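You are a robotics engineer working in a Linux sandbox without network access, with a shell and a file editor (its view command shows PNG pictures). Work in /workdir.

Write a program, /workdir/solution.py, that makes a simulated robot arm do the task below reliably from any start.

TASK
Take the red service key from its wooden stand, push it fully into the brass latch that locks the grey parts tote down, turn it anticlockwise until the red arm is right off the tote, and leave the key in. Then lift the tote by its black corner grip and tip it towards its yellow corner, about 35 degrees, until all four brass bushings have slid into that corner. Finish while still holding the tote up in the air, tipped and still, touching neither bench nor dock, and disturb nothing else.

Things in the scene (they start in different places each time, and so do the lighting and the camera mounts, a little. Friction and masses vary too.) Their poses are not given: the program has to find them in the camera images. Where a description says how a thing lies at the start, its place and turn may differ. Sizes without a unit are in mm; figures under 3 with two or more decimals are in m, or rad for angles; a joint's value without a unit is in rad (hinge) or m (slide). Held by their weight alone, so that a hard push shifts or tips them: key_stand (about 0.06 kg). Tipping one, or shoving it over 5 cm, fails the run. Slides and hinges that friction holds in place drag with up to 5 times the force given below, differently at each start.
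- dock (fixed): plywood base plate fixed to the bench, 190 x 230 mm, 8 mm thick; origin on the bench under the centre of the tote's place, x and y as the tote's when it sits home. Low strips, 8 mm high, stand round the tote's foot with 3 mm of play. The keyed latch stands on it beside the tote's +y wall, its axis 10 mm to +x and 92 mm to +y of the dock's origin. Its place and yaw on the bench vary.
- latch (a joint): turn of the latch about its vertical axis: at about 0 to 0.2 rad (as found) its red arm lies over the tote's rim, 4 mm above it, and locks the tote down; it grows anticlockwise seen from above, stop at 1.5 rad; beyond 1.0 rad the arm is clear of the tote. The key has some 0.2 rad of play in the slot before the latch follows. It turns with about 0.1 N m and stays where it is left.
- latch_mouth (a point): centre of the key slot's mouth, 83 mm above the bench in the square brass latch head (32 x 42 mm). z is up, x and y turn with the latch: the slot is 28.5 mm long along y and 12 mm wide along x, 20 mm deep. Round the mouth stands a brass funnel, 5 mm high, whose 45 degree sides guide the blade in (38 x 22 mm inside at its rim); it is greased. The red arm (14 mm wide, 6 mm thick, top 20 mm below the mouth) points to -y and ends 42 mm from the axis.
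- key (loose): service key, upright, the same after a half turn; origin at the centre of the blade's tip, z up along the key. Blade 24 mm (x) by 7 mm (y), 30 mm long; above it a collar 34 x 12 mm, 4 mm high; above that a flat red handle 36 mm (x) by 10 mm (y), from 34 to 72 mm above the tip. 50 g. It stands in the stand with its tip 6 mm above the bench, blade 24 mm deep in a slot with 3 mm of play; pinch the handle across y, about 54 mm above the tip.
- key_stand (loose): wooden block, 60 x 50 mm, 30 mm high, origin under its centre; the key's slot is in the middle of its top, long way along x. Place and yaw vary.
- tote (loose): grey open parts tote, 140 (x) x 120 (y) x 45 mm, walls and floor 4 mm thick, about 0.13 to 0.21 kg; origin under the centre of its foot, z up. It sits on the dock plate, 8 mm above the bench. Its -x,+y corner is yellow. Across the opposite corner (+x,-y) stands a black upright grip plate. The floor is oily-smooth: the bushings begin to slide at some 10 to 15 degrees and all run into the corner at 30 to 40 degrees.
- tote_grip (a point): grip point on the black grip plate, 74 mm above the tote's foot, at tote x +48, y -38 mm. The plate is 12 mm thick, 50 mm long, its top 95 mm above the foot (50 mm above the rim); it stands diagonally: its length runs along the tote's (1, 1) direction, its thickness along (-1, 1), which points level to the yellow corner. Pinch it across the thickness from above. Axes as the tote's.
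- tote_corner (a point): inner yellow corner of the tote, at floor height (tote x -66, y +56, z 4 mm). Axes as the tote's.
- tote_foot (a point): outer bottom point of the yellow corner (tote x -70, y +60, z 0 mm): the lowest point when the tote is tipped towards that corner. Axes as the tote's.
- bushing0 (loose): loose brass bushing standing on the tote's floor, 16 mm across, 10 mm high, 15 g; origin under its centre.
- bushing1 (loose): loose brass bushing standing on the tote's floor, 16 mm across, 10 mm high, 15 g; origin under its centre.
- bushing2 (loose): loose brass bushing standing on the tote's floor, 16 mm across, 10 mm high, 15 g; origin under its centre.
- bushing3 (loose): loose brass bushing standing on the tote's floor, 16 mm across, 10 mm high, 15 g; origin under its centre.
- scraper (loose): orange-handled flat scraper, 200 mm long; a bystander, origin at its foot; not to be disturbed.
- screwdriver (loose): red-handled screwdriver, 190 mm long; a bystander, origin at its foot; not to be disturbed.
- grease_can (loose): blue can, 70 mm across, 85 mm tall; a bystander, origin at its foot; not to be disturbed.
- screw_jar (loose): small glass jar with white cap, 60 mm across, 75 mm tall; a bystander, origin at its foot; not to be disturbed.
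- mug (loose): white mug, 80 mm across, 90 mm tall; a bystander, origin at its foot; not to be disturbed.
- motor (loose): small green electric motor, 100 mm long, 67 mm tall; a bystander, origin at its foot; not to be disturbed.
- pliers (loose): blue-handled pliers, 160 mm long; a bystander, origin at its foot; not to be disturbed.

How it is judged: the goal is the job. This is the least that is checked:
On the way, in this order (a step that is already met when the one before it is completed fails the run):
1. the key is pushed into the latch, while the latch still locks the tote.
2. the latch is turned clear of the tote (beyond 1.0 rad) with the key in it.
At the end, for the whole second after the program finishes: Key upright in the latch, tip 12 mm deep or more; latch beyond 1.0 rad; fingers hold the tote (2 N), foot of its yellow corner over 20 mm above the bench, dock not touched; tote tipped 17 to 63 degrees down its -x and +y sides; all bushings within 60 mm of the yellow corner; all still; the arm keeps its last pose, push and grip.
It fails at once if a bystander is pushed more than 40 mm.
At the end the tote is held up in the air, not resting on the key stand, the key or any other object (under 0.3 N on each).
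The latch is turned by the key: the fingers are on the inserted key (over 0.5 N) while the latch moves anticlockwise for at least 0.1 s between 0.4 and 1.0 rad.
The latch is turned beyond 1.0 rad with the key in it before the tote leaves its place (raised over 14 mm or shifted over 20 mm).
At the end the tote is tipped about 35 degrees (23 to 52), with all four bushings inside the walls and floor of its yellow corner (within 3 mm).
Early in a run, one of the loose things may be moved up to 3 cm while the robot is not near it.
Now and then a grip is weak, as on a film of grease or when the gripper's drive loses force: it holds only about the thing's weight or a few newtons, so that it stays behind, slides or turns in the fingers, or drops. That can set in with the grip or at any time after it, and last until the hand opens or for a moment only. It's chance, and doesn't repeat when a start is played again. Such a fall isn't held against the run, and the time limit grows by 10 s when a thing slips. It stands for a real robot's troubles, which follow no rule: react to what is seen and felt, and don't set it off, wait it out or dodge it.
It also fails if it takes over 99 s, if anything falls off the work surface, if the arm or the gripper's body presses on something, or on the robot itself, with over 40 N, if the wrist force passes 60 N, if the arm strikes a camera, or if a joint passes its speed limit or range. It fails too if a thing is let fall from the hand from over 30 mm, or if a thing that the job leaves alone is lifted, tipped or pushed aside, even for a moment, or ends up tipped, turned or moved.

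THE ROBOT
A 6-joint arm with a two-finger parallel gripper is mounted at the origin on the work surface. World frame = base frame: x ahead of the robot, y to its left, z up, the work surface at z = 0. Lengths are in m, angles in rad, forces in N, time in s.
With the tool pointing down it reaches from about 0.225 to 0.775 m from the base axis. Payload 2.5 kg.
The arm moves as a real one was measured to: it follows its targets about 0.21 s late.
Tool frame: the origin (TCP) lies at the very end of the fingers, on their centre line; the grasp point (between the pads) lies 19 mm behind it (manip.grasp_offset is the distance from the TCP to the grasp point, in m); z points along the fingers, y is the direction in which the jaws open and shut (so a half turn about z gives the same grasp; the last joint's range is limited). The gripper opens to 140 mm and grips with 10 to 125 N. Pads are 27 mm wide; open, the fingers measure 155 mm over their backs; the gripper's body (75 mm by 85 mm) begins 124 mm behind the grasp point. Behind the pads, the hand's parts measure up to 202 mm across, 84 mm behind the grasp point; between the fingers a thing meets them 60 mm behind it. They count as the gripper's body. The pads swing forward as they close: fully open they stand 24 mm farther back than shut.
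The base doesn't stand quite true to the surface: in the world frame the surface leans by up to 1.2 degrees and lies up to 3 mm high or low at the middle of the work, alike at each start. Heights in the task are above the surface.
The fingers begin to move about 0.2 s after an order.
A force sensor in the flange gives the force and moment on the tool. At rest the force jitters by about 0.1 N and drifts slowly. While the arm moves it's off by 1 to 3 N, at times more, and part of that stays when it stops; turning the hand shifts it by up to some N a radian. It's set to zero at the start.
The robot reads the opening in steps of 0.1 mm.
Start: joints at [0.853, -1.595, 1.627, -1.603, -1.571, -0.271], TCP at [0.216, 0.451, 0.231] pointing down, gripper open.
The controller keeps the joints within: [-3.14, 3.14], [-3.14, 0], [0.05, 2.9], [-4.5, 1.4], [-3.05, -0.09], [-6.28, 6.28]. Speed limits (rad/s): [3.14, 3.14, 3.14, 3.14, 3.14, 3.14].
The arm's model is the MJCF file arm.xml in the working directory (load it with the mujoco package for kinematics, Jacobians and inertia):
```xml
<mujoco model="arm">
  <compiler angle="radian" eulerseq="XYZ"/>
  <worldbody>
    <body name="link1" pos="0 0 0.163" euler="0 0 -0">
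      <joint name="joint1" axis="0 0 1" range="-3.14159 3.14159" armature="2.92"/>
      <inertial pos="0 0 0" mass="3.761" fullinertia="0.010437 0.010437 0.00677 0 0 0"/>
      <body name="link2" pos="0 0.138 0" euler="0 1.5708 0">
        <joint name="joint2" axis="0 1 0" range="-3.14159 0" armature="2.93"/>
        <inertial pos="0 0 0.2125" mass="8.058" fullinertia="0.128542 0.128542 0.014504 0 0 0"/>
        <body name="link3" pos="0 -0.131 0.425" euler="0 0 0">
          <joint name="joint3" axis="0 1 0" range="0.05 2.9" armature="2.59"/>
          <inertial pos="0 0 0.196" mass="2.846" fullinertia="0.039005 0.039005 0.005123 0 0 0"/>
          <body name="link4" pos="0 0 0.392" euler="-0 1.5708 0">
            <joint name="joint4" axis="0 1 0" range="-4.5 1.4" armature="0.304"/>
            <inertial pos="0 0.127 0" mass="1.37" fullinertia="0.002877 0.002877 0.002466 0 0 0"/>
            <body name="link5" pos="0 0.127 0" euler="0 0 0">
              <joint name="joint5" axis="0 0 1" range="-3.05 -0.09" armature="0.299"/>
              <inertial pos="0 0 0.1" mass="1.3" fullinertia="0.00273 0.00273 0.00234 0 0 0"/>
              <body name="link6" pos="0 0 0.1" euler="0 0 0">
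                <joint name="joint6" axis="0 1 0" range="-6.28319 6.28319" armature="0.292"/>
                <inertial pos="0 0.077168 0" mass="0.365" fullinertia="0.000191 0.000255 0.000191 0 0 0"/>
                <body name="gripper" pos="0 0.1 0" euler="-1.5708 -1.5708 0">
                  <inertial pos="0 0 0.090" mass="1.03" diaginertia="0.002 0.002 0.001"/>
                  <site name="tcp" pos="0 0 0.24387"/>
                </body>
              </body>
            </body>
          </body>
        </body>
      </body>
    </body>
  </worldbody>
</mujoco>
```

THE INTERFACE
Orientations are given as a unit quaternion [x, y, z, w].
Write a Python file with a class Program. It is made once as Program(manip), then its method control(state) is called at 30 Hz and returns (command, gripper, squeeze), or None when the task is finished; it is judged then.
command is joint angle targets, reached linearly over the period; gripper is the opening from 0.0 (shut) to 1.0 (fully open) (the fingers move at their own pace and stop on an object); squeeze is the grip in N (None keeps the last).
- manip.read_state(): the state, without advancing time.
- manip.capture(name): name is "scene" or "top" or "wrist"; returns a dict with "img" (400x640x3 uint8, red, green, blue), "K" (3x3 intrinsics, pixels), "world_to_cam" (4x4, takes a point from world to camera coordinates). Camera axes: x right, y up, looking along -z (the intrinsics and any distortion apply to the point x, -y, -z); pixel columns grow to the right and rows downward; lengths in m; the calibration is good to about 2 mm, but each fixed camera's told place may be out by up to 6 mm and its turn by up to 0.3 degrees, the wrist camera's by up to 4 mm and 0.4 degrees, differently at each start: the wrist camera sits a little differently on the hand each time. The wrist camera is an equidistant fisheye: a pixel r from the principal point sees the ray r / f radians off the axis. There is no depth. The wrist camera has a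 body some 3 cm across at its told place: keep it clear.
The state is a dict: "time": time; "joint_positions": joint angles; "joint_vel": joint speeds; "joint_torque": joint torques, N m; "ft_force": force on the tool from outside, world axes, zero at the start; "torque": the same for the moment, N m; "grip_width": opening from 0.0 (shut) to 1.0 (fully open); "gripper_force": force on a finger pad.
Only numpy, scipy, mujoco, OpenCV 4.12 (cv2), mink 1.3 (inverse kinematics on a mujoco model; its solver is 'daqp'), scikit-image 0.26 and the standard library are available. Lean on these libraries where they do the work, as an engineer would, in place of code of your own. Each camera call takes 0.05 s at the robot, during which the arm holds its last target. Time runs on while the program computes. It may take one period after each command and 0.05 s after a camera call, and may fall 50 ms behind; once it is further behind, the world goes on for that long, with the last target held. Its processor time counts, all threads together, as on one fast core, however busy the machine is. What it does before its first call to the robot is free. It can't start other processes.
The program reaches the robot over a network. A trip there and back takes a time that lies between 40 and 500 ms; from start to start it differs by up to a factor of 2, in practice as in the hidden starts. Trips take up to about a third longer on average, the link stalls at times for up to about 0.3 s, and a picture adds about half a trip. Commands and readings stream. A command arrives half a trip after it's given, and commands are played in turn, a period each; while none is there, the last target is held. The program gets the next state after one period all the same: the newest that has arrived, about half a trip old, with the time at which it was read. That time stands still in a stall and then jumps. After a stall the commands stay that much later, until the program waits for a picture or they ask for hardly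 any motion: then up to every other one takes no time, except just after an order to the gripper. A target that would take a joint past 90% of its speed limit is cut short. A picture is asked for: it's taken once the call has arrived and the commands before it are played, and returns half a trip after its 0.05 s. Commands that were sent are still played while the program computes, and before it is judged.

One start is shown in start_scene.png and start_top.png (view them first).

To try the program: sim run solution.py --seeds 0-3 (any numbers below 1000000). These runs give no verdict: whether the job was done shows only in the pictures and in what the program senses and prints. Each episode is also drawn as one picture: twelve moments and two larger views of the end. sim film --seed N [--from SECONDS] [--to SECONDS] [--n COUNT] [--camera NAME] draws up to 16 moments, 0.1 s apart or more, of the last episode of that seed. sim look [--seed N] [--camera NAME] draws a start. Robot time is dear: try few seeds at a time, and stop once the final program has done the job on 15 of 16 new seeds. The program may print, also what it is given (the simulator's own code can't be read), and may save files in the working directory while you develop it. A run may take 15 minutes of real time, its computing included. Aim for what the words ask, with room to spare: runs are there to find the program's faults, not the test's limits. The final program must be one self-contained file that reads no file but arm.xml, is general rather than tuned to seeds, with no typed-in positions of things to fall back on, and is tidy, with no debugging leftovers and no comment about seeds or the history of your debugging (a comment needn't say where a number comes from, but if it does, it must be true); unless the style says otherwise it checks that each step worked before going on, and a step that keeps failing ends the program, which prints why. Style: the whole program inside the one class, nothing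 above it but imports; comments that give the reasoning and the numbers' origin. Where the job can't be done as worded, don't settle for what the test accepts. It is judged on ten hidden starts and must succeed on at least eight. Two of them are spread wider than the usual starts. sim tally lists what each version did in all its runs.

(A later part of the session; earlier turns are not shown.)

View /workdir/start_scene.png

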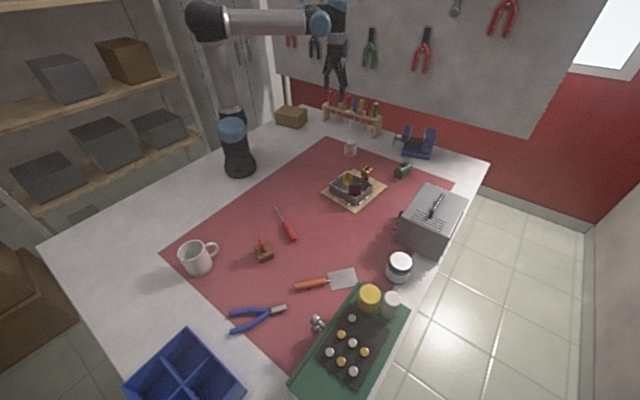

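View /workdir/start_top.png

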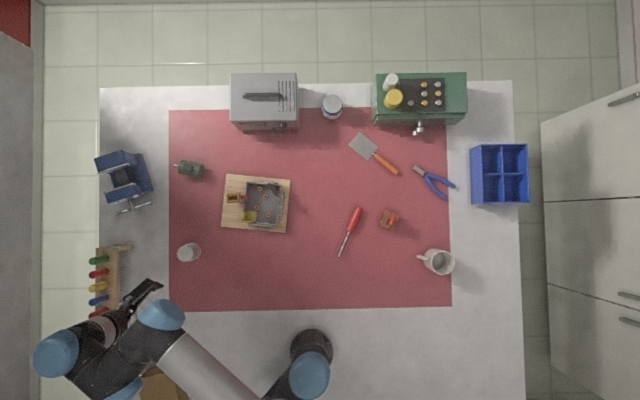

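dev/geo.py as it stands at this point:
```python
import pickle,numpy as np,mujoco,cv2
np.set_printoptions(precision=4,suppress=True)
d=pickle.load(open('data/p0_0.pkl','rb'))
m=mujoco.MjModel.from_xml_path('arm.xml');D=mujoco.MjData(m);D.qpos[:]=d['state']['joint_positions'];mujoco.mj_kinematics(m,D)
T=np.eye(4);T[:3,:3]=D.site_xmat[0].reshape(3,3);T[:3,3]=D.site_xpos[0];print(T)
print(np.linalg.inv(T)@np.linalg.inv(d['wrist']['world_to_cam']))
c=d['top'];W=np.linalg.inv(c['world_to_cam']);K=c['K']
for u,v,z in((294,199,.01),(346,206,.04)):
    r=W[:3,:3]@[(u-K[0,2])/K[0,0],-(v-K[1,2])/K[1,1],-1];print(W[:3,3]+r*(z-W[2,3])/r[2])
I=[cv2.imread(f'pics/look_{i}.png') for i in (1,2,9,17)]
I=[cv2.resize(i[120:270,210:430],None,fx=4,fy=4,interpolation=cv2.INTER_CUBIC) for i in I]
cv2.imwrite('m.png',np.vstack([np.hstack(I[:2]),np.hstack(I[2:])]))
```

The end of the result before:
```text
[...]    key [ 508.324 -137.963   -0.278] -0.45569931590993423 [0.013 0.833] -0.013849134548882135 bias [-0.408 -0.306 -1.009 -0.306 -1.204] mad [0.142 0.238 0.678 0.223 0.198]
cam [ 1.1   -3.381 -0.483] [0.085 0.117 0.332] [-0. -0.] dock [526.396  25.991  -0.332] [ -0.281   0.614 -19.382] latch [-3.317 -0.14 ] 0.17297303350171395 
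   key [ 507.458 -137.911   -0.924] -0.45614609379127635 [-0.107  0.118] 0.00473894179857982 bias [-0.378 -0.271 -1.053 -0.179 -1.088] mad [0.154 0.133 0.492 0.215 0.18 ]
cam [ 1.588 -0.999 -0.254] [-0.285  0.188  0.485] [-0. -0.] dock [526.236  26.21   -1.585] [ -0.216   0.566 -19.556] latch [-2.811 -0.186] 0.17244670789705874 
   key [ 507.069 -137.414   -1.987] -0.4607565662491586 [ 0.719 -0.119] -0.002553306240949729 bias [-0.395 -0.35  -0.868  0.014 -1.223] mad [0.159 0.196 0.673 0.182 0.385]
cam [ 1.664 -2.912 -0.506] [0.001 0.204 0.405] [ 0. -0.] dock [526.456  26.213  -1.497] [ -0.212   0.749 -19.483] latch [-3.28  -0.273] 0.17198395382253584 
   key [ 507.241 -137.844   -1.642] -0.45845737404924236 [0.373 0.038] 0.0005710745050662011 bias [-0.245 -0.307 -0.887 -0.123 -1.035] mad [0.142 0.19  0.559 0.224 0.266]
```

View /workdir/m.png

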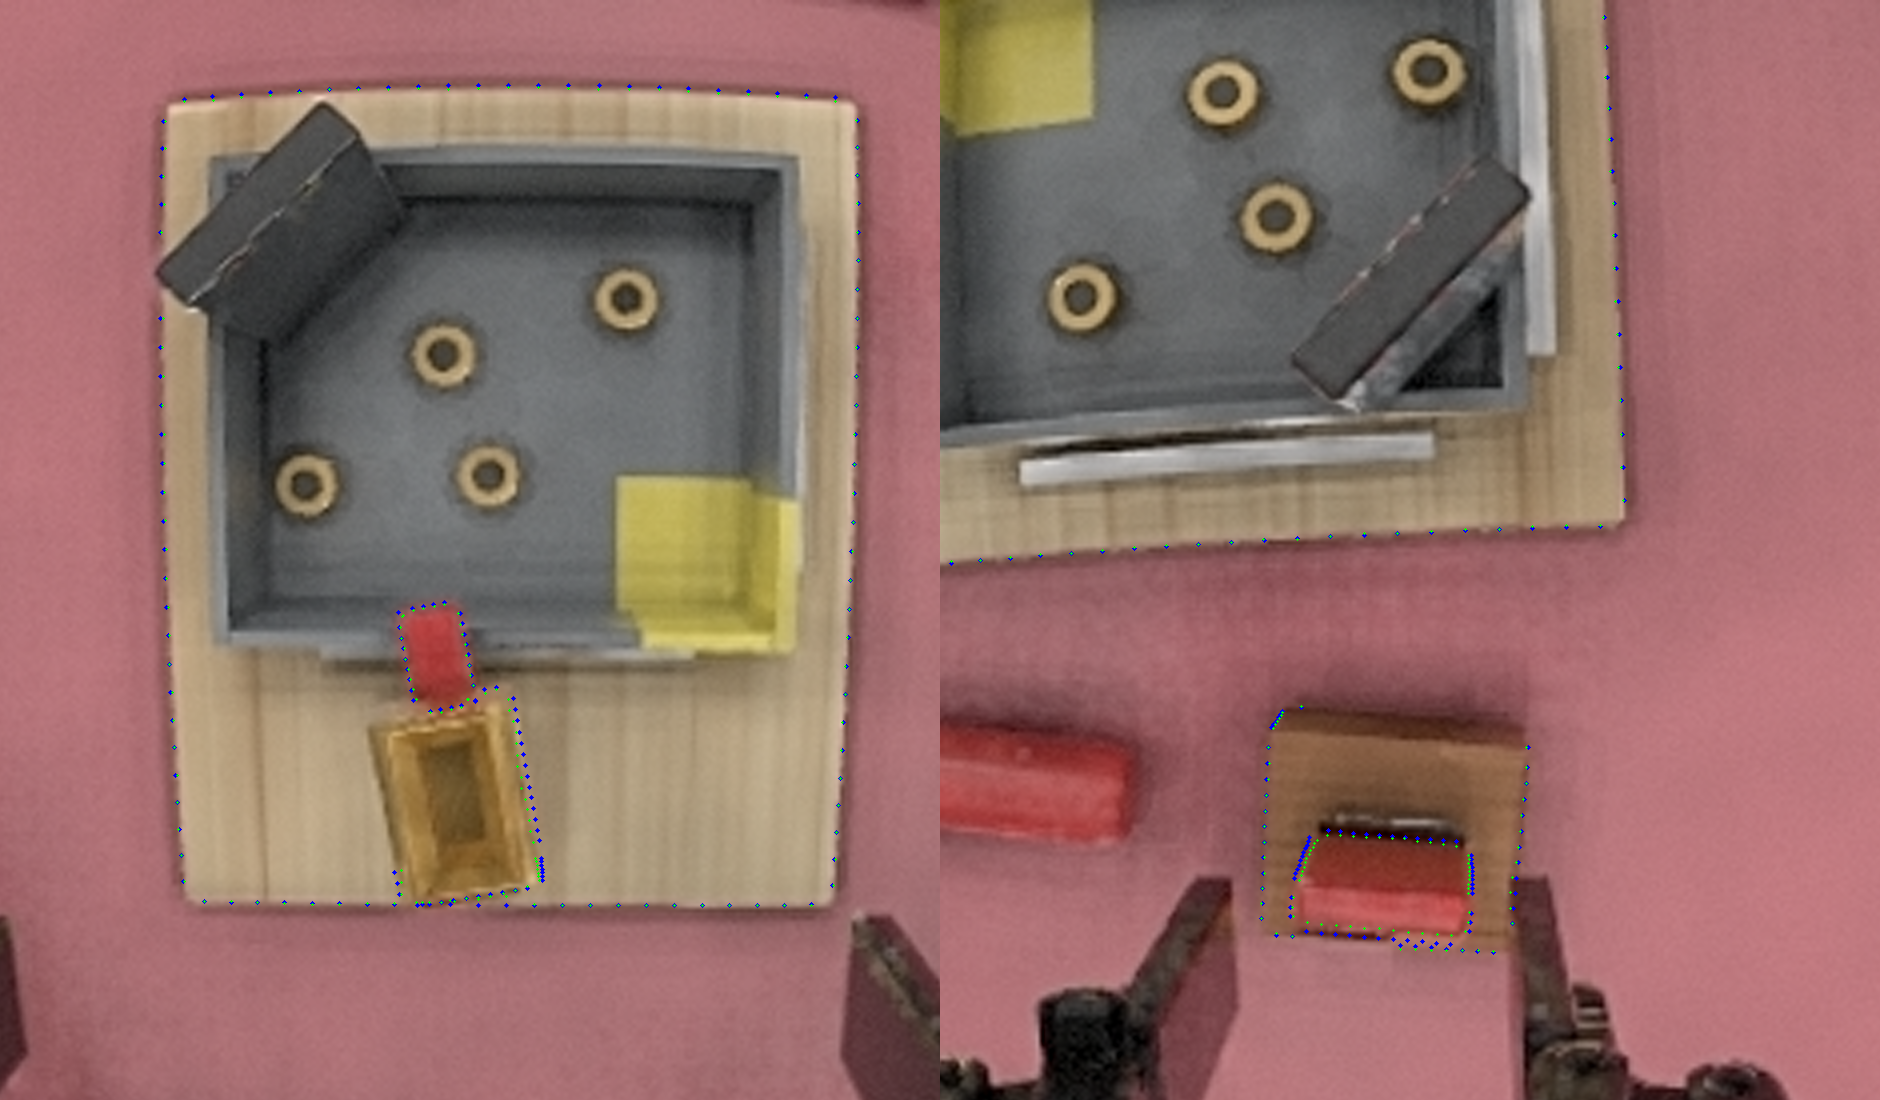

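```bash
cd /workdir; cat > dev/col.py <<'E'
import cv2,numpy as np,pickle
np.set_printoptions(precision=3,suppress=True,linewidth=200)
P,L=pickle.load(open('data/p1.pkl','rb'))
ims=[cv2.imread(f'pics/look_{i}.png')[60:330,140:480,::-1] for i in (1,2,9,17,21)]+[P[5]['img'][:270,150:490],P[8]['img'][:270,150:490]]
cols=[]
for im in ims:
    f=cv2.GaussianBlur(im.astype(np.float32),(0,0),.8);S=f.sum(2)+20
    w=(f[...,1]-f[...,2])/S;r=(f[...,0]-f[...,1])/S
    print(np.median(w),np.median(r),np.percentile(r,[95,99,99.8]))
    cm=lambda a,lo,hi:cv2.applyColorMap(np.uint8(np.clip((a-lo)/(hi-lo),0,1)*255),cv2.COLORMAP_TURBO)
    cols.append(np.vstack([im[:,:,::-1],cm(w,-.05,.25),cm(r,-.05,.45),cm(r-w,-.25,.45)]))
cv2.imwrite('m.png',np.hstack(cols))
E
python dev/col.py
cat > dev/cov.py <<'E'
import numpy as np,cv2
np.set_printoptions(precision=3,suppress=True,linewidth=200)
def pose(p=(0,0,0),r=(0,0,0)):
    T=np.eye(4);T[:3,3]=p;T[:3,:3]=cv2.Rodrigues(np.array(r,float))[0];return T
X=np.array([[0,.9676,.2524,.0845],[1,0,0,.0195],[0,.2524,-.9676,-.2232],[0,0,0,1]])
pts=np.array([(x,y,.008) for x in(-.095,.095) for y in (-.087,.143)]+[(.01,.06,.063)])
def view(yaw,tx,ty,d,aim=(0,.028,0)):
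    T=pose(aim,(0,0,np.radians(yaw)))@pose(r=np.radians((tx,ty,0)))@pose((-.015,0,d))@np.diag([1,-1,-1,1]);return T
def f(x,V):
    o=[]
    for T in V:
        W=pose(x[:3],x[3:6])@np.linalg.inv(T@X)@pose(x[7:10],x[10:13]);p=(pts@W[:3,:3].T+W[:3,3])*[1,-1,-1];r=np.hypot(p[:,0],p[:,1])
        o.append(p[:,:2]*(330*(1+x[6])*np.arctan2(r,p[:,2])/r)[:,None])
    return np.ravel(o)
sig=np.r_[[.003]*3,[.005]*3,.01,[.05]*6]
for V in ([(90,0,0,.16),(0,0,0,.16),(-90,0,0,.16)],[(90,0,25,.14),(0,0,-25,.14),(-90,0,25,.14)],[(90,0,25,.14),(0,0,-25,.14),(-90,0,0,.14)],
 [(90,0,25,.14),(0,0,-25,.14),(-90,0,25,.14),(-90,0,0,.14)],[(90,0,25,.14),(90,0,-20,.14),(-90,0,0,.14)],[(90,0,0,.14),(0,25,0,.14),(0,-25,0,.14),(-90,0,0,.14)],[(90,0,25,.14),(90,0,-20,.14),(0,0,0,.2),(-90,0,0,.14)],[(90,0,25,.14),(90,0,-20,.14),(-90,0,20,.14),(-90,0,-15,.14)]):
    T=[view(*v) for v in V];J=np.array([(f(np.eye(13)[i]*1e-6,T)-f(np.zeros(13),T))/1e-6 for i in range(13)]).T
    C=np.linalg.inv(J.T@J/.2**2+np.diag(sig**-2.));s=np.sqrt(np.diag(C));print(V,s[:3]*1e3,np.degrees(s[3:6]),s[6],s[7:10]*1e3,np.degrees(s[10:]))
E
python dev/cov.py
```

View /workdir/m.png

```text
-0.000891001 0.11743188 [0.163 0.177 0.247]
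-0.0013138124 0.083333895 [0.166 0.179 0.255]
-0.0010027289 0.09803513 [0.159 0.166 0.223]
-0.0027395522 0.08816728 [0.173 0.182 0.234]
-0.00018052547 0.0791426 [0.165 0.178 0.221]
-0.009416629 0.13565198 [0.166 0.184 0.312]
-0.011581209 0.1473095 [0.19  0.319 0.353]
[(90, 0, 0, 0.16), (0, 0, 0, 0.16), (-90, 0, 0, 0.16)] [0.662 1.233 2.91 ] [0.079 0.109 0.275] 0.00777429715762752 [0.154 0.069 4.297] [0.086 0.087 0.285]
[(90, 0, 25, 0.14), (0, 0, -25, 0.14), (-90, 0, 25, 0.14)] [0.487 0.401 1.322] [0.06  0.081 0.144] 0.003672248966000008 [0.104 0.071 0.184] [0.059 0.067 0.152]
[(90, 0, 25, 0.14), (0, 0, -25, 0.14), (-90, 0, 0, 0.14)] [0.491 0.473 1.557] [0.07  0.083 0.181] 0.004163081309976805 [0.118 0.075 0.225] [0.071 0.083 0.184]
[(90, 0, 25, 0.14), (0, 0, -25, 0.14), (-90, 0, 25, 0.14), (-90, 0, 0, 0.14)] [0.446 0.365 1.286] [0.055 0.075 0.143] 0.0035328167934193817 [0.097 0.06  0.175] [0.054 0.061 0.15 ]
[(90, 0, 25, 0.14), (90, 0, -20, 0.14), (-90, 0, 0, 0.14)] [0.487 0.487 1.524] [0.073 0.082 0.169] 0.004091220130762765 [0.107 0.067 0.211] [0.075 0.071 0.175]
[(90, 0, 0, 0.14), (0, 25, 0, 0.14), (0, -25, 0, 0.14), (-90, 0, 0, 0.14)] [0.482 0.364 1.423] [0.057 0.08  0.158] 0.0038235005196865894 [0.1   0.061 0.186] [0.068 0.064 0.162]
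[(90, 0, 25, 0.14), (90, 0, -20, 0.14), (0, 0, 0, 0.2), (-90, 0, 0, 0.14)] [0.434 0.418 1.298] [0.061 0.073 0.168] 0.0033819637509036908 [0.103 0.061 0.207] [0.066 0.065 0.174]
[(90, 0, 25, 0.14), (90, 0, -20, 0.14), (-90, 0, 20, 0.14), (-90, 0, -15, 0.14)] [0.41  0.353 1.302] [0.053 0.069 0.145] 0.003544338729416219 [0.091 0.055 0.17 ] [0.054 0.059 0.15 ]
```

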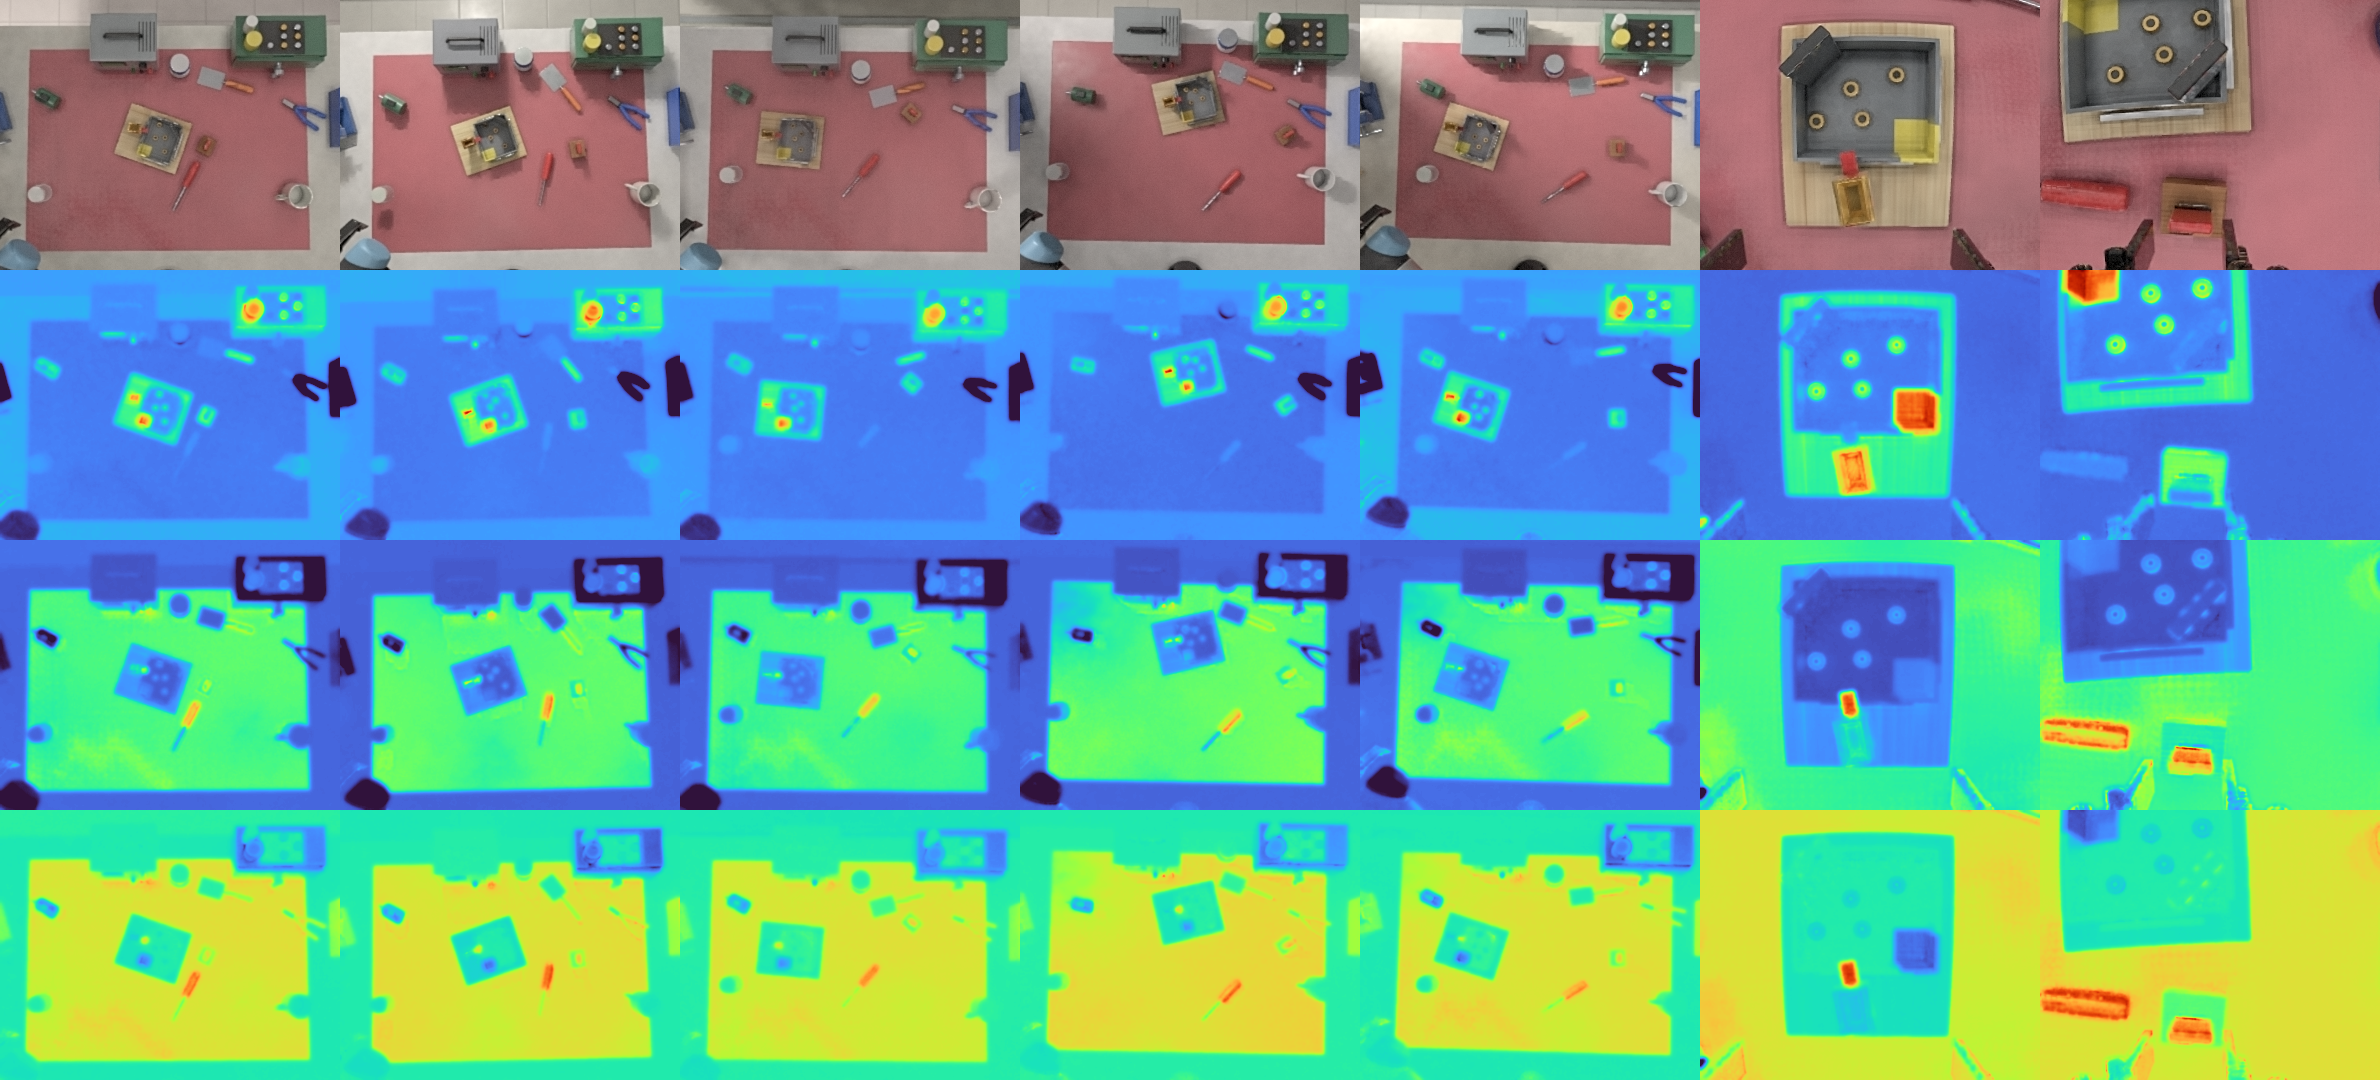

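```bash
cd /workdir; cat > solution.py <<'E'
import itertools

import cv2
import mink
import mujoco
import numpy as np
from scipy.ndimage import map_coordinates
from scipy.optimize import least_squares


class Program:
    class Failed(Exception):
        """A step that cannot be completed; the text says why."""

    RATE = 30
    FULL_OPENING = 0.140
    FLIP = np.diag([1.0, -1.0, -1.0, 1.0])
    PLATE_Y = 0.028
    LATCH_XY = (0.010, 0.092)
    KEY_PINCH = 0.042
    TOTE_PINCH = 0.055

    MAT, PLY, GREY = (-0.015, 0.16), (0.075, 0.04), (-0.01, -0.02)
    BROWN, RED, BRASS, YELLOW = (0.085, 0.12), (0.01, 0.30), (0.18, 0.09), (0.21, 0.02)
    DOCK_PLAN = [(0, 28, 210, 250, MAT), (0, 28, 190, 230, PLY), (0, 0, 140, 120, GREY),
                 (-50, 40, 40, 40, YELLOW), (10, 92, 32, 42, BRASS)]
    STAND_PLAN = [(0, 0, 84, 74, MAT), (0, 0, 60, 50, BROWN), (0, 0, 36, 10, RED)]
    TOTE_PLAN = [(0, 0, 156, 136, PLY), (0, 0, 140, 120, GREY), (-50, 40, 40, 40, YELLOW)]
    CONTRAST = {"wood": ((0, 1, -1), 10), "red": ((1, -1, 0), 14), "yellow": ((0, 1, -1), 18),
                "grey": ((-1, 0, 1), 14), "black": ((-0.33, -0.33, -0.33), 12)}

    def __init__(self, manip):
        self.manip = manip
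        self.arm = mink.Configuration(mujoco.MjModel.from_xml_path("arm.xml"))
        self.sensed_arm = mink.Configuration(self.arm.model)
        self.reach_task = mink.FrameTask("tcp", "site", 1.0, 0.3)
        self.limits = [mink.ConfigurationLimit(self.arm.model)]
        self.lens = np.zeros(7)
        self.opening, self.squeeze = self.FULL_OPENING, 20.0
        self.script = self.job()

    def control(self, state):
        self.state = state
        try:
            next(self.script)
        except StopIteration:
            return None
        except self.Failed as why:
            self.say(f"giving up: {why}")
            return None
        return self.arm.q, self.opening / self.FULL_OPENING, self.squeeze

    def say(self, text):
        print(f"{self.state['time']:5.1f} s  {text}")

    def job(self):
        self.arm.update(self.state["joint_positions"])
        self.hand = self.sensed_hand()
        top = self.picture("top")
        dock, e1 = self.search(top, self.DOCK_PLAN, self.pose((0.5, 0, 0.02)), (0.36, 0.6), 0.006, 360, 6)
        stand, e2 = self.search(top, self.STAND_PLAN, self.pose((0.5, 0, 0.03)), (0.32, 0.6), 0.004, 180, 30)
        self.say(f"{dock[:3,3]} {e1} {stand[:3,3]} {e2}")
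        yield from self.survey(dock @ self.pose((0, 0, -0.02)))
        stand = self.on_bench(stand)
        yield from self.move(self.facing(stand, np.pi) @ self.pose((-0.06, 0.02, 0.16)))
        view = yield from self.look()
        stand, e = self.search(view, self.STAND_PLAN, stand @ self.pose((0, 0, 0.04)), (0.11, 0.11), 0.002, 180, 6)
        stand = self.facing(self.on_bench(stand), np.pi)
        stand, key, s = self.fit_key([view], stand)
        self.say(f"key {key[:3,3]} {e} {s}")
        self.opening = 0.045
        yield from self.move(key @ self.pose((0, 0, 0.095)))
        view2 = yield from self.look()
        stand, key, s = self.fit_key([view, view2], stand)
        self.say(f"key {key[:3,3]} {s}")
        yield from self.move(key @ self.pose((0, 0, self.KEY_PINCH)), 0.1)
        yield from self.look()
        yield from self.close(30)
        self.say(f"{self.width()} {self.state['gripper_force']}")
        yield from self.look()
        yield from self.move(self.hand @ self.pose((0, 0, 0.125)))
        yield from self.look()
        slot = self.facing(self.latch_pose(self.latch) @ self.pose((0, 0, 0.063 + self.KEY_PINCH), np.pi / 2), np.pi, -np.pi/4)
        yield from self.move(slot @ self.pose((0, 0, 0.07)))
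        yield from self.move(slot @ self.pose((0, 0, 0.032)))
        self.squeeze = 10
        yield from self.look()
        self.picture("scene")
        f0 = self.state["ft_force"]
        for d in np.arange(0.032, -0.004, -0.0002):
            self.aim(slot @ self.pose((0, 0, d)))
            yield
            if np.linalg.norm(self.state["ft_force"] - f0) > 6:
                break
        self.say(f"{(np.linalg.inv(slot) @ self.sensed_hand())[:3,3]} {d} {self.state['ft_force']-f0}")
        yield from self.look()
        yield from self.move(self.hand @ self.pose((0, 0, 0.001)))
        yield from self.close(80)
        yield from self.move(self.hand @ self.pose(yaw=1.35 + 0.21 - self.latch), turn=0.8)
        yield from self.look()
        yield from self.move(self.hand @ self.pose(yaw=-0.15))
        yield from self.open(0.045)
        yield from self.move(self.hand @ self.pose((0, 0, 0.07)))
        yield from self.look()
        tote = self.dock @ self.pose((0, 0, 0.008))
        grip = self.facing(tote @ self.pose((0.048, -0.038, self.TOTE_PINCH), np.pi / 4), np.pi)
        self.opening = 0.1
        yield from self.move(grip @ self.pose((-0.03, 0.03, 0.11)))
        yield from self.look()
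        self.opening = 0.036
        yield from self.move(grip @ self.pose((0, 0, 0.06)))
        yield from self.look()
        yield from self.move(grip, 0.1)
        yield from self.close(80)
        yield from self.look()
        hold = np.linalg.inv(tote) @ grip
        yield from self.move(tote @ self.pose((0, 0, 0.02)) @ hold, 0.05)
        yield from self.look()
        goal = tote @ self.pose((-0.06, 0.035, 0.04)) @ self.pose(spin=np.radians(35) * np.array([-1, -1, 0]) / 2 ** 0.5) @ self.pose((0.07, -0.06, 0))
        yield from self.move(goal @ hold, 0.08, 0.25)
        yield from self.wait(1)
        yield from self.look()

    def survey(self, dock):
        centre = dock @ self.pose((0, self.PLATE_Y, 0))
        bearing = np.arctan2(centre[1, 3], centre[0, 3])
        views = []
        for yaw, lean in ((80, 22), (0, -22), (-90, 15)):
            yield from self.move(self.pose(centre[:3, 3], bearing + np.radians(yaw))
                                 @ self.pose(spin=(0, np.radians(lean), 0)) @ self.pose((-0.015, 0.01, 0.165)))
            views.append((yield from self.look()))

        def scene(x):
            plate = dock @ self.pose(x[7:10], x[10], (x[11], x[12], 0))
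            return [self.box(plate, (0, 28, 4), (190, 230, 8), "wood")], x[:7]

        spread = [0.003] * 3 + [0.005] * 3 + [0.005] + [0.02] * 3 + [0.1, 0.02, 0.02]
        x, support = self.fit(views, scene, spread, (16, 6, 3))
        self.lens = x[:7]
        self.dock = dock @ self.pose(x[7:10], x[10], (x[11], x[12], 0))
        self.latch, s = self.fit_latch(views, 0.1)
        self.say(f"dock {self.dock[:3,3]} {self.dock[:3,2]} {support} lens {self.lens} latch {self.latch} {s}")

    def latch_pose(self, angle):
        return self.dock @ self.pose((*self.LATCH_XY, 0), angle)

    def fit_latch(self, views, guess):
        def scene(x):
            return [self.box(self.latch_pose(guess + x[0]), (0, -31, 60), (14, 22, 6), "red")], self.lens
        x, support = self.fit(views, scene, [0.3], (6, 3))
        return guess + x[0], support[0]

    def fit_key(self, views, stand):
        def poses(x):
            block = stand @ self.pose(x[:3], x[3])
            return block, block @ self.pose((x[4], x[5], 0.006), x[6])

        def scene(x):
            block, key = poses(x)
            return [self.box(block, (0, 0, 15), (60, 50, 30), "wood"),
                    self.box(key, (0, 0, 53), (36, 10, 38), "red")], self.lens
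        x, support = self.fit(views, scene, [0.01, 0.01, 0.001, 0.2, 0.002, 0.002, 0.1], (8, 4, 3))
        return *poses(x), support

    # Geometry

    @staticmethod
    def pose(place=(0, 0, 0), yaw=0.0, spin=(0, 0, 0)):
        frame = np.eye(4)
        frame[:3, :3] = cv2.Rodrigues(np.array(spin, float))[0] @ cv2.Rodrigues(np.array([0.0, 0.0, yaw]))[0]
        frame[:3, 3] = place
        return frame

    @staticmethod
    def apply(frame, points):
        return np.asarray(points) @ frame[:3, :3].T + frame[:3, 3]

    @staticmethod
    def heading(frame):
        return np.arctan2(frame[1, 0], frame[0, 0])

    @staticmethod
    def between(a, b):
        """Shift and rotation vector that lead from frame a to frame b, in a's axes."""
        step = np.linalg.inv(a) @ b
        return step[:3, 3], cv2.Rodrigues(step[:3, :3])[0].ravel()

    def on_bench(self, frame):
        local = np.linalg.inv(self.dock) @ frame
        return self.dock @ self.pose((*local[:2, 3], 0), self.heading(local))

    def facing(self, frame, half, toward=0.0):
        if np.cos(self.heading(frame) - toward) < 0:
            return frame @ self.pose(yaw=np.pi)
        return frame

    # Motion

    def sensed_hand(self):
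        self.sensed_arm.update(self.state["joint_positions"])
        return self.sensed_arm.get_transform_frame_to_world("tcp", "site").as_matrix() @ self.FLIP

    def width(self):
        return self.state["grip_width"] * self.FULL_OPENING

    def aim(self, hand):
        self.reach_task.set_target(mink.SE3.from_matrix(hand @ self.FLIP))
        for _ in range(3):
            speed = mink.solve_ik(self.arm, [self.reach_task], 1.0, "daqp", damping=1e-6, limits=self.limits)
            self.arm.integrate_inplace(speed, 1.0)
        if np.linalg.norm(self.reach_task.compute_error(self.arm)) > 0.003:
            raise self.Failed("the hand cannot reach its goal")
        self.hand = hand

    def move(self, goal, speed=0.25, turn=1.1):
        start = self.hand
        shift, spin = self.between(start, goal)
        seconds = max(np.linalg.norm(shift) / speed, np.linalg.norm(spin) / turn) + 0.25
        for t in np.linspace(0, 1, int(seconds * self.RATE) + 1)[1:]:
            s = t ** 3 * (10 - 15 * t + 6 * t * t)
            self.aim(start @ self.pose(s * shift, spin=s * spin))
            yield

    def wait(self, seconds):
        for _ in range(round(seconds * self.RATE)):
            yield

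    def open(self, width):
        self.opening = width
        for _ in range(3 * self.RATE):
            yield
            if self.width() > width - 0.01:
                return
        raise self.Failed("the fingers do not open")

    def close(self, squeeze):
        self.opening, self.squeeze = 0.0, squeeze
        for _ in range(2 * self.RATE):
            yield
            if self.state["gripper_force"] > 0.7 * squeeze:
                return

    # Vision

    def look(self):
        yield from self.wait(0.35)
        return self.picture("wrist")

    def picture(self, camera):
        view = dict(self.manip.capture(camera), fisheye=camera == "wrist")
        view["rgb"] = cv2.GaussianBlur(view["img"].astype(np.float32), (0, 0), 0.8)
        r, g, b = cv2.split(view["rgb"])
        view["tint"] = cv2.merge([(g - b) / (r + g + b + 20), (r - g) / (r + g + b + 20)])
        return view

    def project(self, view, points, lens):
        camera = view["world_to_cam"]
        if view["fisheye"]:
            camera = self.pose(lens[:3], spin=lens[3:6]) @ camera
        p = self.apply(camera, points) * (1, -1, -1)
        if view["fisheye"]:
            r = np.hypot(p[..., 0], p[..., 1]) + 1e-12
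            scale = (1 + lens[6]) * np.arctan2(r, p[..., 2]) / r
        else:
            scale = 1 / p[..., 2]
        return view["K"][:2, 2] + view["K"][0, 0] * scale[..., None] * p[..., :2]

    def flatten(self, view, plane, half, cell):
        x, y = np.meshgrid(np.arange(-half[0], half[0], cell), np.arange(-half[1], half[1], cell))
        grid = np.dstack([x, y, 0 * x])
        pixels = self.project(view, self.apply(plane, grid), self.lens).astype(np.float32)
        return cv2.remap(view["tint"], pixels, None, cv2.INTER_LINEAR), grid

    def search(self, view, plan, plane, half, cell, sweep, step):
        flat, grid = self.flatten(view, plane, half, cell)
        n = int(max(np.hypot(abs(x) + a / 2, abs(y) + b / 2) for x, y, a, b, _ in plan) / 1000 / cell)
        u, v = np.mgrid[-n:n + 1, -n:n + 1][::-1] * cell * 1000
        energy = (flat ** 2).sum(2)
        best = (np.inf, None)
        for yaw in np.radians(np.arange(0, sweep, step)):
            px, py = u * np.cos(yaw) + v * np.sin(yaw), v * np.cos(yaw) - u * np.sin(yaw)
            paint, mask = np.zeros((*u.shape, 2), np.float32), np.zeros(u.shape, np.float32)
            for x, y, a, b, tint in plan:
                inside = (abs(px - x) < a / 2) & (abs(py - y) < b / 2)
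                paint[inside], mask[inside] = tint, 1
            cost = (cv2.matchTemplate(energy, mask, cv2.TM_CCORR) - 2 * cv2.matchTemplate(flat, paint, cv2.TM_CCORR)
                    + (paint ** 2).sum()) / mask.sum()
            least, _, (col, row), _ = cv2.minMaxLoc(cost)
            if least < best[0]:
                best = (least, plane @ self.pose(grid[row + n, col + n], yaw))
        return best[1], np.sqrt(max(best[0], 0))

    def box(self, frame, centre, size, colour):
        return frame @ self.pose(np.array(centre) / 1000), np.array(size) / 2000, colour

    def outline(self, view, frame, half):
        eye = np.linalg.inv(view["world_to_cam"] @ frame)[:3, 3]
        points, along = [np.empty((0, 3))], [np.empty((0, 3))]
        for a, sb, sc in itertools.product(range(3), (-1, 1), (-1, 1)):
            b, c = (a + 1) % 3, (a + 2) % 3
            if half[a] > 0.003 and (sb * eye[b] > half[b]) != (sc * eye[c] > half[c]):
                edge = np.zeros((int(min(half[a] / 0.0015, 24)), 3))
                edge[:, a] = np.linspace(0.0025 - half[a], half[a] - 0.0025, len(edge))
                edge[:, b], edge[:, c] = sb * half[b], sc * half[c]
                points.append(edge)
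                along.append(np.tile(np.eye(3)[a], (len(edge), 1)))
        return np.vstack(points), np.vstack(along)

    def find_edges(self, view, box, lens, reach):
        frame, half, colour = box
        weights, least = self.CONTRAST[colour]
        if colour not in view:
            view[colour] = view["rgb"] @ np.float32(weights)
        points, along = self.outline(view, frame, half)
        pixels = self.project(view, self.apply(frame, points), lens)
        normal = (self.project(view, self.apply(frame, points + 0.001 * along), lens) - pixels)[:, ::-1] * (1, -1)
        normal *= np.sign(((pixels - self.project(view, frame[:3, 3], lens)) * normal).sum(1))[:, None]
        normal /= np.linalg.norm(normal, axis=1, keepdims=True) + 1e-12
        offsets = np.arange(-reach - 1.5, reach + 1.6, 0.5)
        rays = pixels[:, None] + offsets[:, None] * normal[:, None]
        profile = map_coordinates(view[colour], [rays[..., 1], rays[..., 0]], order=1, mode="nearest")
        fall = profile[:, :-4] - profile[:, 4:]
        k = fall[:, 1:-1].argmax(1) + 1
        before, peak, after = (fall[np.arange(len(k)), k + i] for i in (-1, 0, 1))
        found = (peak > least) & (peak >= before) & (peak >= after)
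        offset = offsets[k + 2] + 0.25 * (before - after) / np.minimum(before - 2 * peak + after, -1e-6)
        return points[found], (pixels + offset[:, None] * normal)[found], normal[found], len(points)

    def fit(self, views, scene, spread, reaches):
        n, count = len(spread), len(scene(np.zeros(len(spread)))[0])
        z = np.zeros(n + count)
        for reach in reaches:
            boxes, lens = scene(z[:n] * spread)
            edges = [[self.find_edges(view, box, lens, reach) for view in views] for box in boxes]

            def misses(z):
                boxes, lens = scene(z[:n] * spread)
                return [np.concatenate([((self.project(view, self.apply(box[0], points), lens) - pixels) * normal).sum(1)
                                        for view, (points, pixels, normal, _) in zip(views, seen)]) + blur
                        for box, seen, blur in zip(boxes, edges, z[n:])]
            z = least_squares(lambda z: np.concatenate([*misses(z), z]), z, loss="cauchy",
                              f_scale=reach / 5, max_nfev=6, ftol=1e-3).x
        support = [np.sum(abs(miss) < 1.2) / max(1, sum(e[3] for e in seen)) for miss, seen in zip(misses(z), edges)]
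        return z[:n] * spread, np.array(support)
E
cat > dev/wrap.py <<'E'


import pickle as _pk, time as _tm
np.set_printoptions(precision=4, suppress=True, linewidth=200)
_Base = Program
class Program(_Base):
    def __init__(self, manip):
        super().__init__(manip); self._pics=[]; self._log=[]; self._said=[]
    def picture(self, camera):
        v = super().picture(camera)
        self._pics.append(dict(img=v['img'],K=v['K'],world_to_cam=v['world_to_cam'],camera=camera,t=self.state['time'],hand=self.hand.copy(),width=self.width()))
        return v
    def say(self, t):
        self._said.append((self.state['time'],t)); super().say(t)
    def fault(self, out): return out
    def control(self, state):
        t=_tm.process_time()
        try: out = super().control(state)
        except Exception:
            import traceback; traceback.print_exc(file=__import__('sys').stdout); out=None
        if out is not None: out=self.fault(out)
        self._log.append(dict(state,hand=self.hand.copy(),sensed=self.sensed_hand(),op=self.opening,sq=self.squeeze,cpu=_tm.process_time()-t))
        if out is None:
            name='data/r_%s.pkl'%_tm.strftime('%H%M%S')
            import os
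            name='data/r_%d.pkl'%int(abs(self._pics[0]['world_to_cam'][0,3])*1e8%1e6)
            _pk.dump(dict(pics=self._pics,log=self._log,said=self._said,lens=self.lens,dock=getattr(self,'dock',None)),open(name,'wb')); print(name)
        return out
E
cat > dev/go.sh <<'E'
cd /workdir; cat solution.py dev/wrap.py $2 > dev/cur.py; sim run dev/cur.py --seeds $1
E
cat > dev/t_top.py <<'E'
import sys;sys.path.insert(0,'.')
from solution import *
import pickle,time
d=pickle.load(open('data/p0_0.pkl','rb'))
class M:
    def capture(s,c): return s.v
m=M();P=Program(m);ims=[]
for i in [1,2,3,4]+list(range(7,23)):
    im=cv2.imread(f'pics/look_{i}.png');m.v=dict(d['top'],img=im[:,:,::-1].copy());top=P.picture('top');t=time.process_time()
    dock, e1 = P.search(top, P.DOCK_PLAN, P.pose((0.5, 0, 0.02)), (0.36, 0.6), 0.006, 360, 6)
    stand, e2 = P.search(top, P.STAND_PLAN, P.pose((0.5, 0, 0.03)), (0.32, 0.6), 0.004, 180, 30)
    print(i,dock[:2,3].round(3),round(P.heading(dock),2),round(e1,3),stand[:2,3].round(3),round(e2,3),round(time.process_time()-t,2))
    for F,a,b,c in((dock,.095,.115,.028),(stand,.03,.025,0)):
        cv2.polylines(im,[P.project(top,P.apply(F,[(-a,c-b,0),(a,c-b,0),(a,c+b,0),(-a,c+b,0)]),P.lens).round().astype(np.int32)],True,(0,255,0))
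    ims.append(im[60:330,140:480])
cv2.imwrite('m.png',np.vstack([np.hstack(ims[i:i+5]) for i in range(0,20,5)]))
E
python dev/t_top.py
```

View /workdir/m.png

```text
1 [0.53  0.024] -0.31 0.047 [ 0.512 -0.136] 0.051 0.13
2 [0.542 0.042] 0.31 0.045 [ 0.5   -0.244] 0.049 0.13
3 [0.614 0.138] -0.31 0.05 [ 0.468 -0.22 ] 0.05 0.13
4 [0.542 0.156] 0.0 0.047 [ 0.46 -0.24] 0.05 0.13
7 [0.488 0.006] -0.31 0.048 [ 0.524 -0.28 ] 0.052 0.13
8 [0.608 0.066] -0.1 0.049 [ 0.384 -0.236] 0.055 0.13
9 [0.53  0.174] -0.1 0.054 [ 0.628 -0.224] 0.05 0.13
10 [0.632 0.162] -0.21 0.051 [ 0.456 -0.26 ] 0.05 0.13
11 [0.56 0.18] 0.21 0.048 [ 0.404 -0.172] 0.048 0.13
12 [0.524 0.006] 0.21 0.051 [ 0.46 -0.32] 0.05 0.13
13 [0.542 0.024] -0.31 0.054 [ 0.512 -0.196] 0.049 0.13
14 [0.56  0.012] -0.31 0.048 [ 0.564 -0.184] 0.051 0.13
15 [0.458 0.102] -0.21 0.046 [ 0.528 -0.268] 0.051 0.13
16 [0.536 0.126] -0.21 0.057 [ 0.472 -0.264] 0.051 0.13
17 [ 0.674 -0.03 ] 0.21 0.049 [ 0.548 -0.344] 0.055 0.13
18 [0.53  0.066] -0.31 0.057 [ 0.544 -0.34 ] 0.053 0.13
19 [ 0.5   -0.018] -0.1 0.046 [ 0.496 -0.356] 0.054 0.13
20 [0.632 0.06 ] -0.1 0.053 [ 0.46  -0.432] 0.054 0.13
21 [0.542 0.174] -0.31 0.049 [ 0.504 -0.316] 0.049 0.13
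22 [0.62  0.186] -0.31 0.054 [ 0.512 -0.112] 0.052 0.13
```

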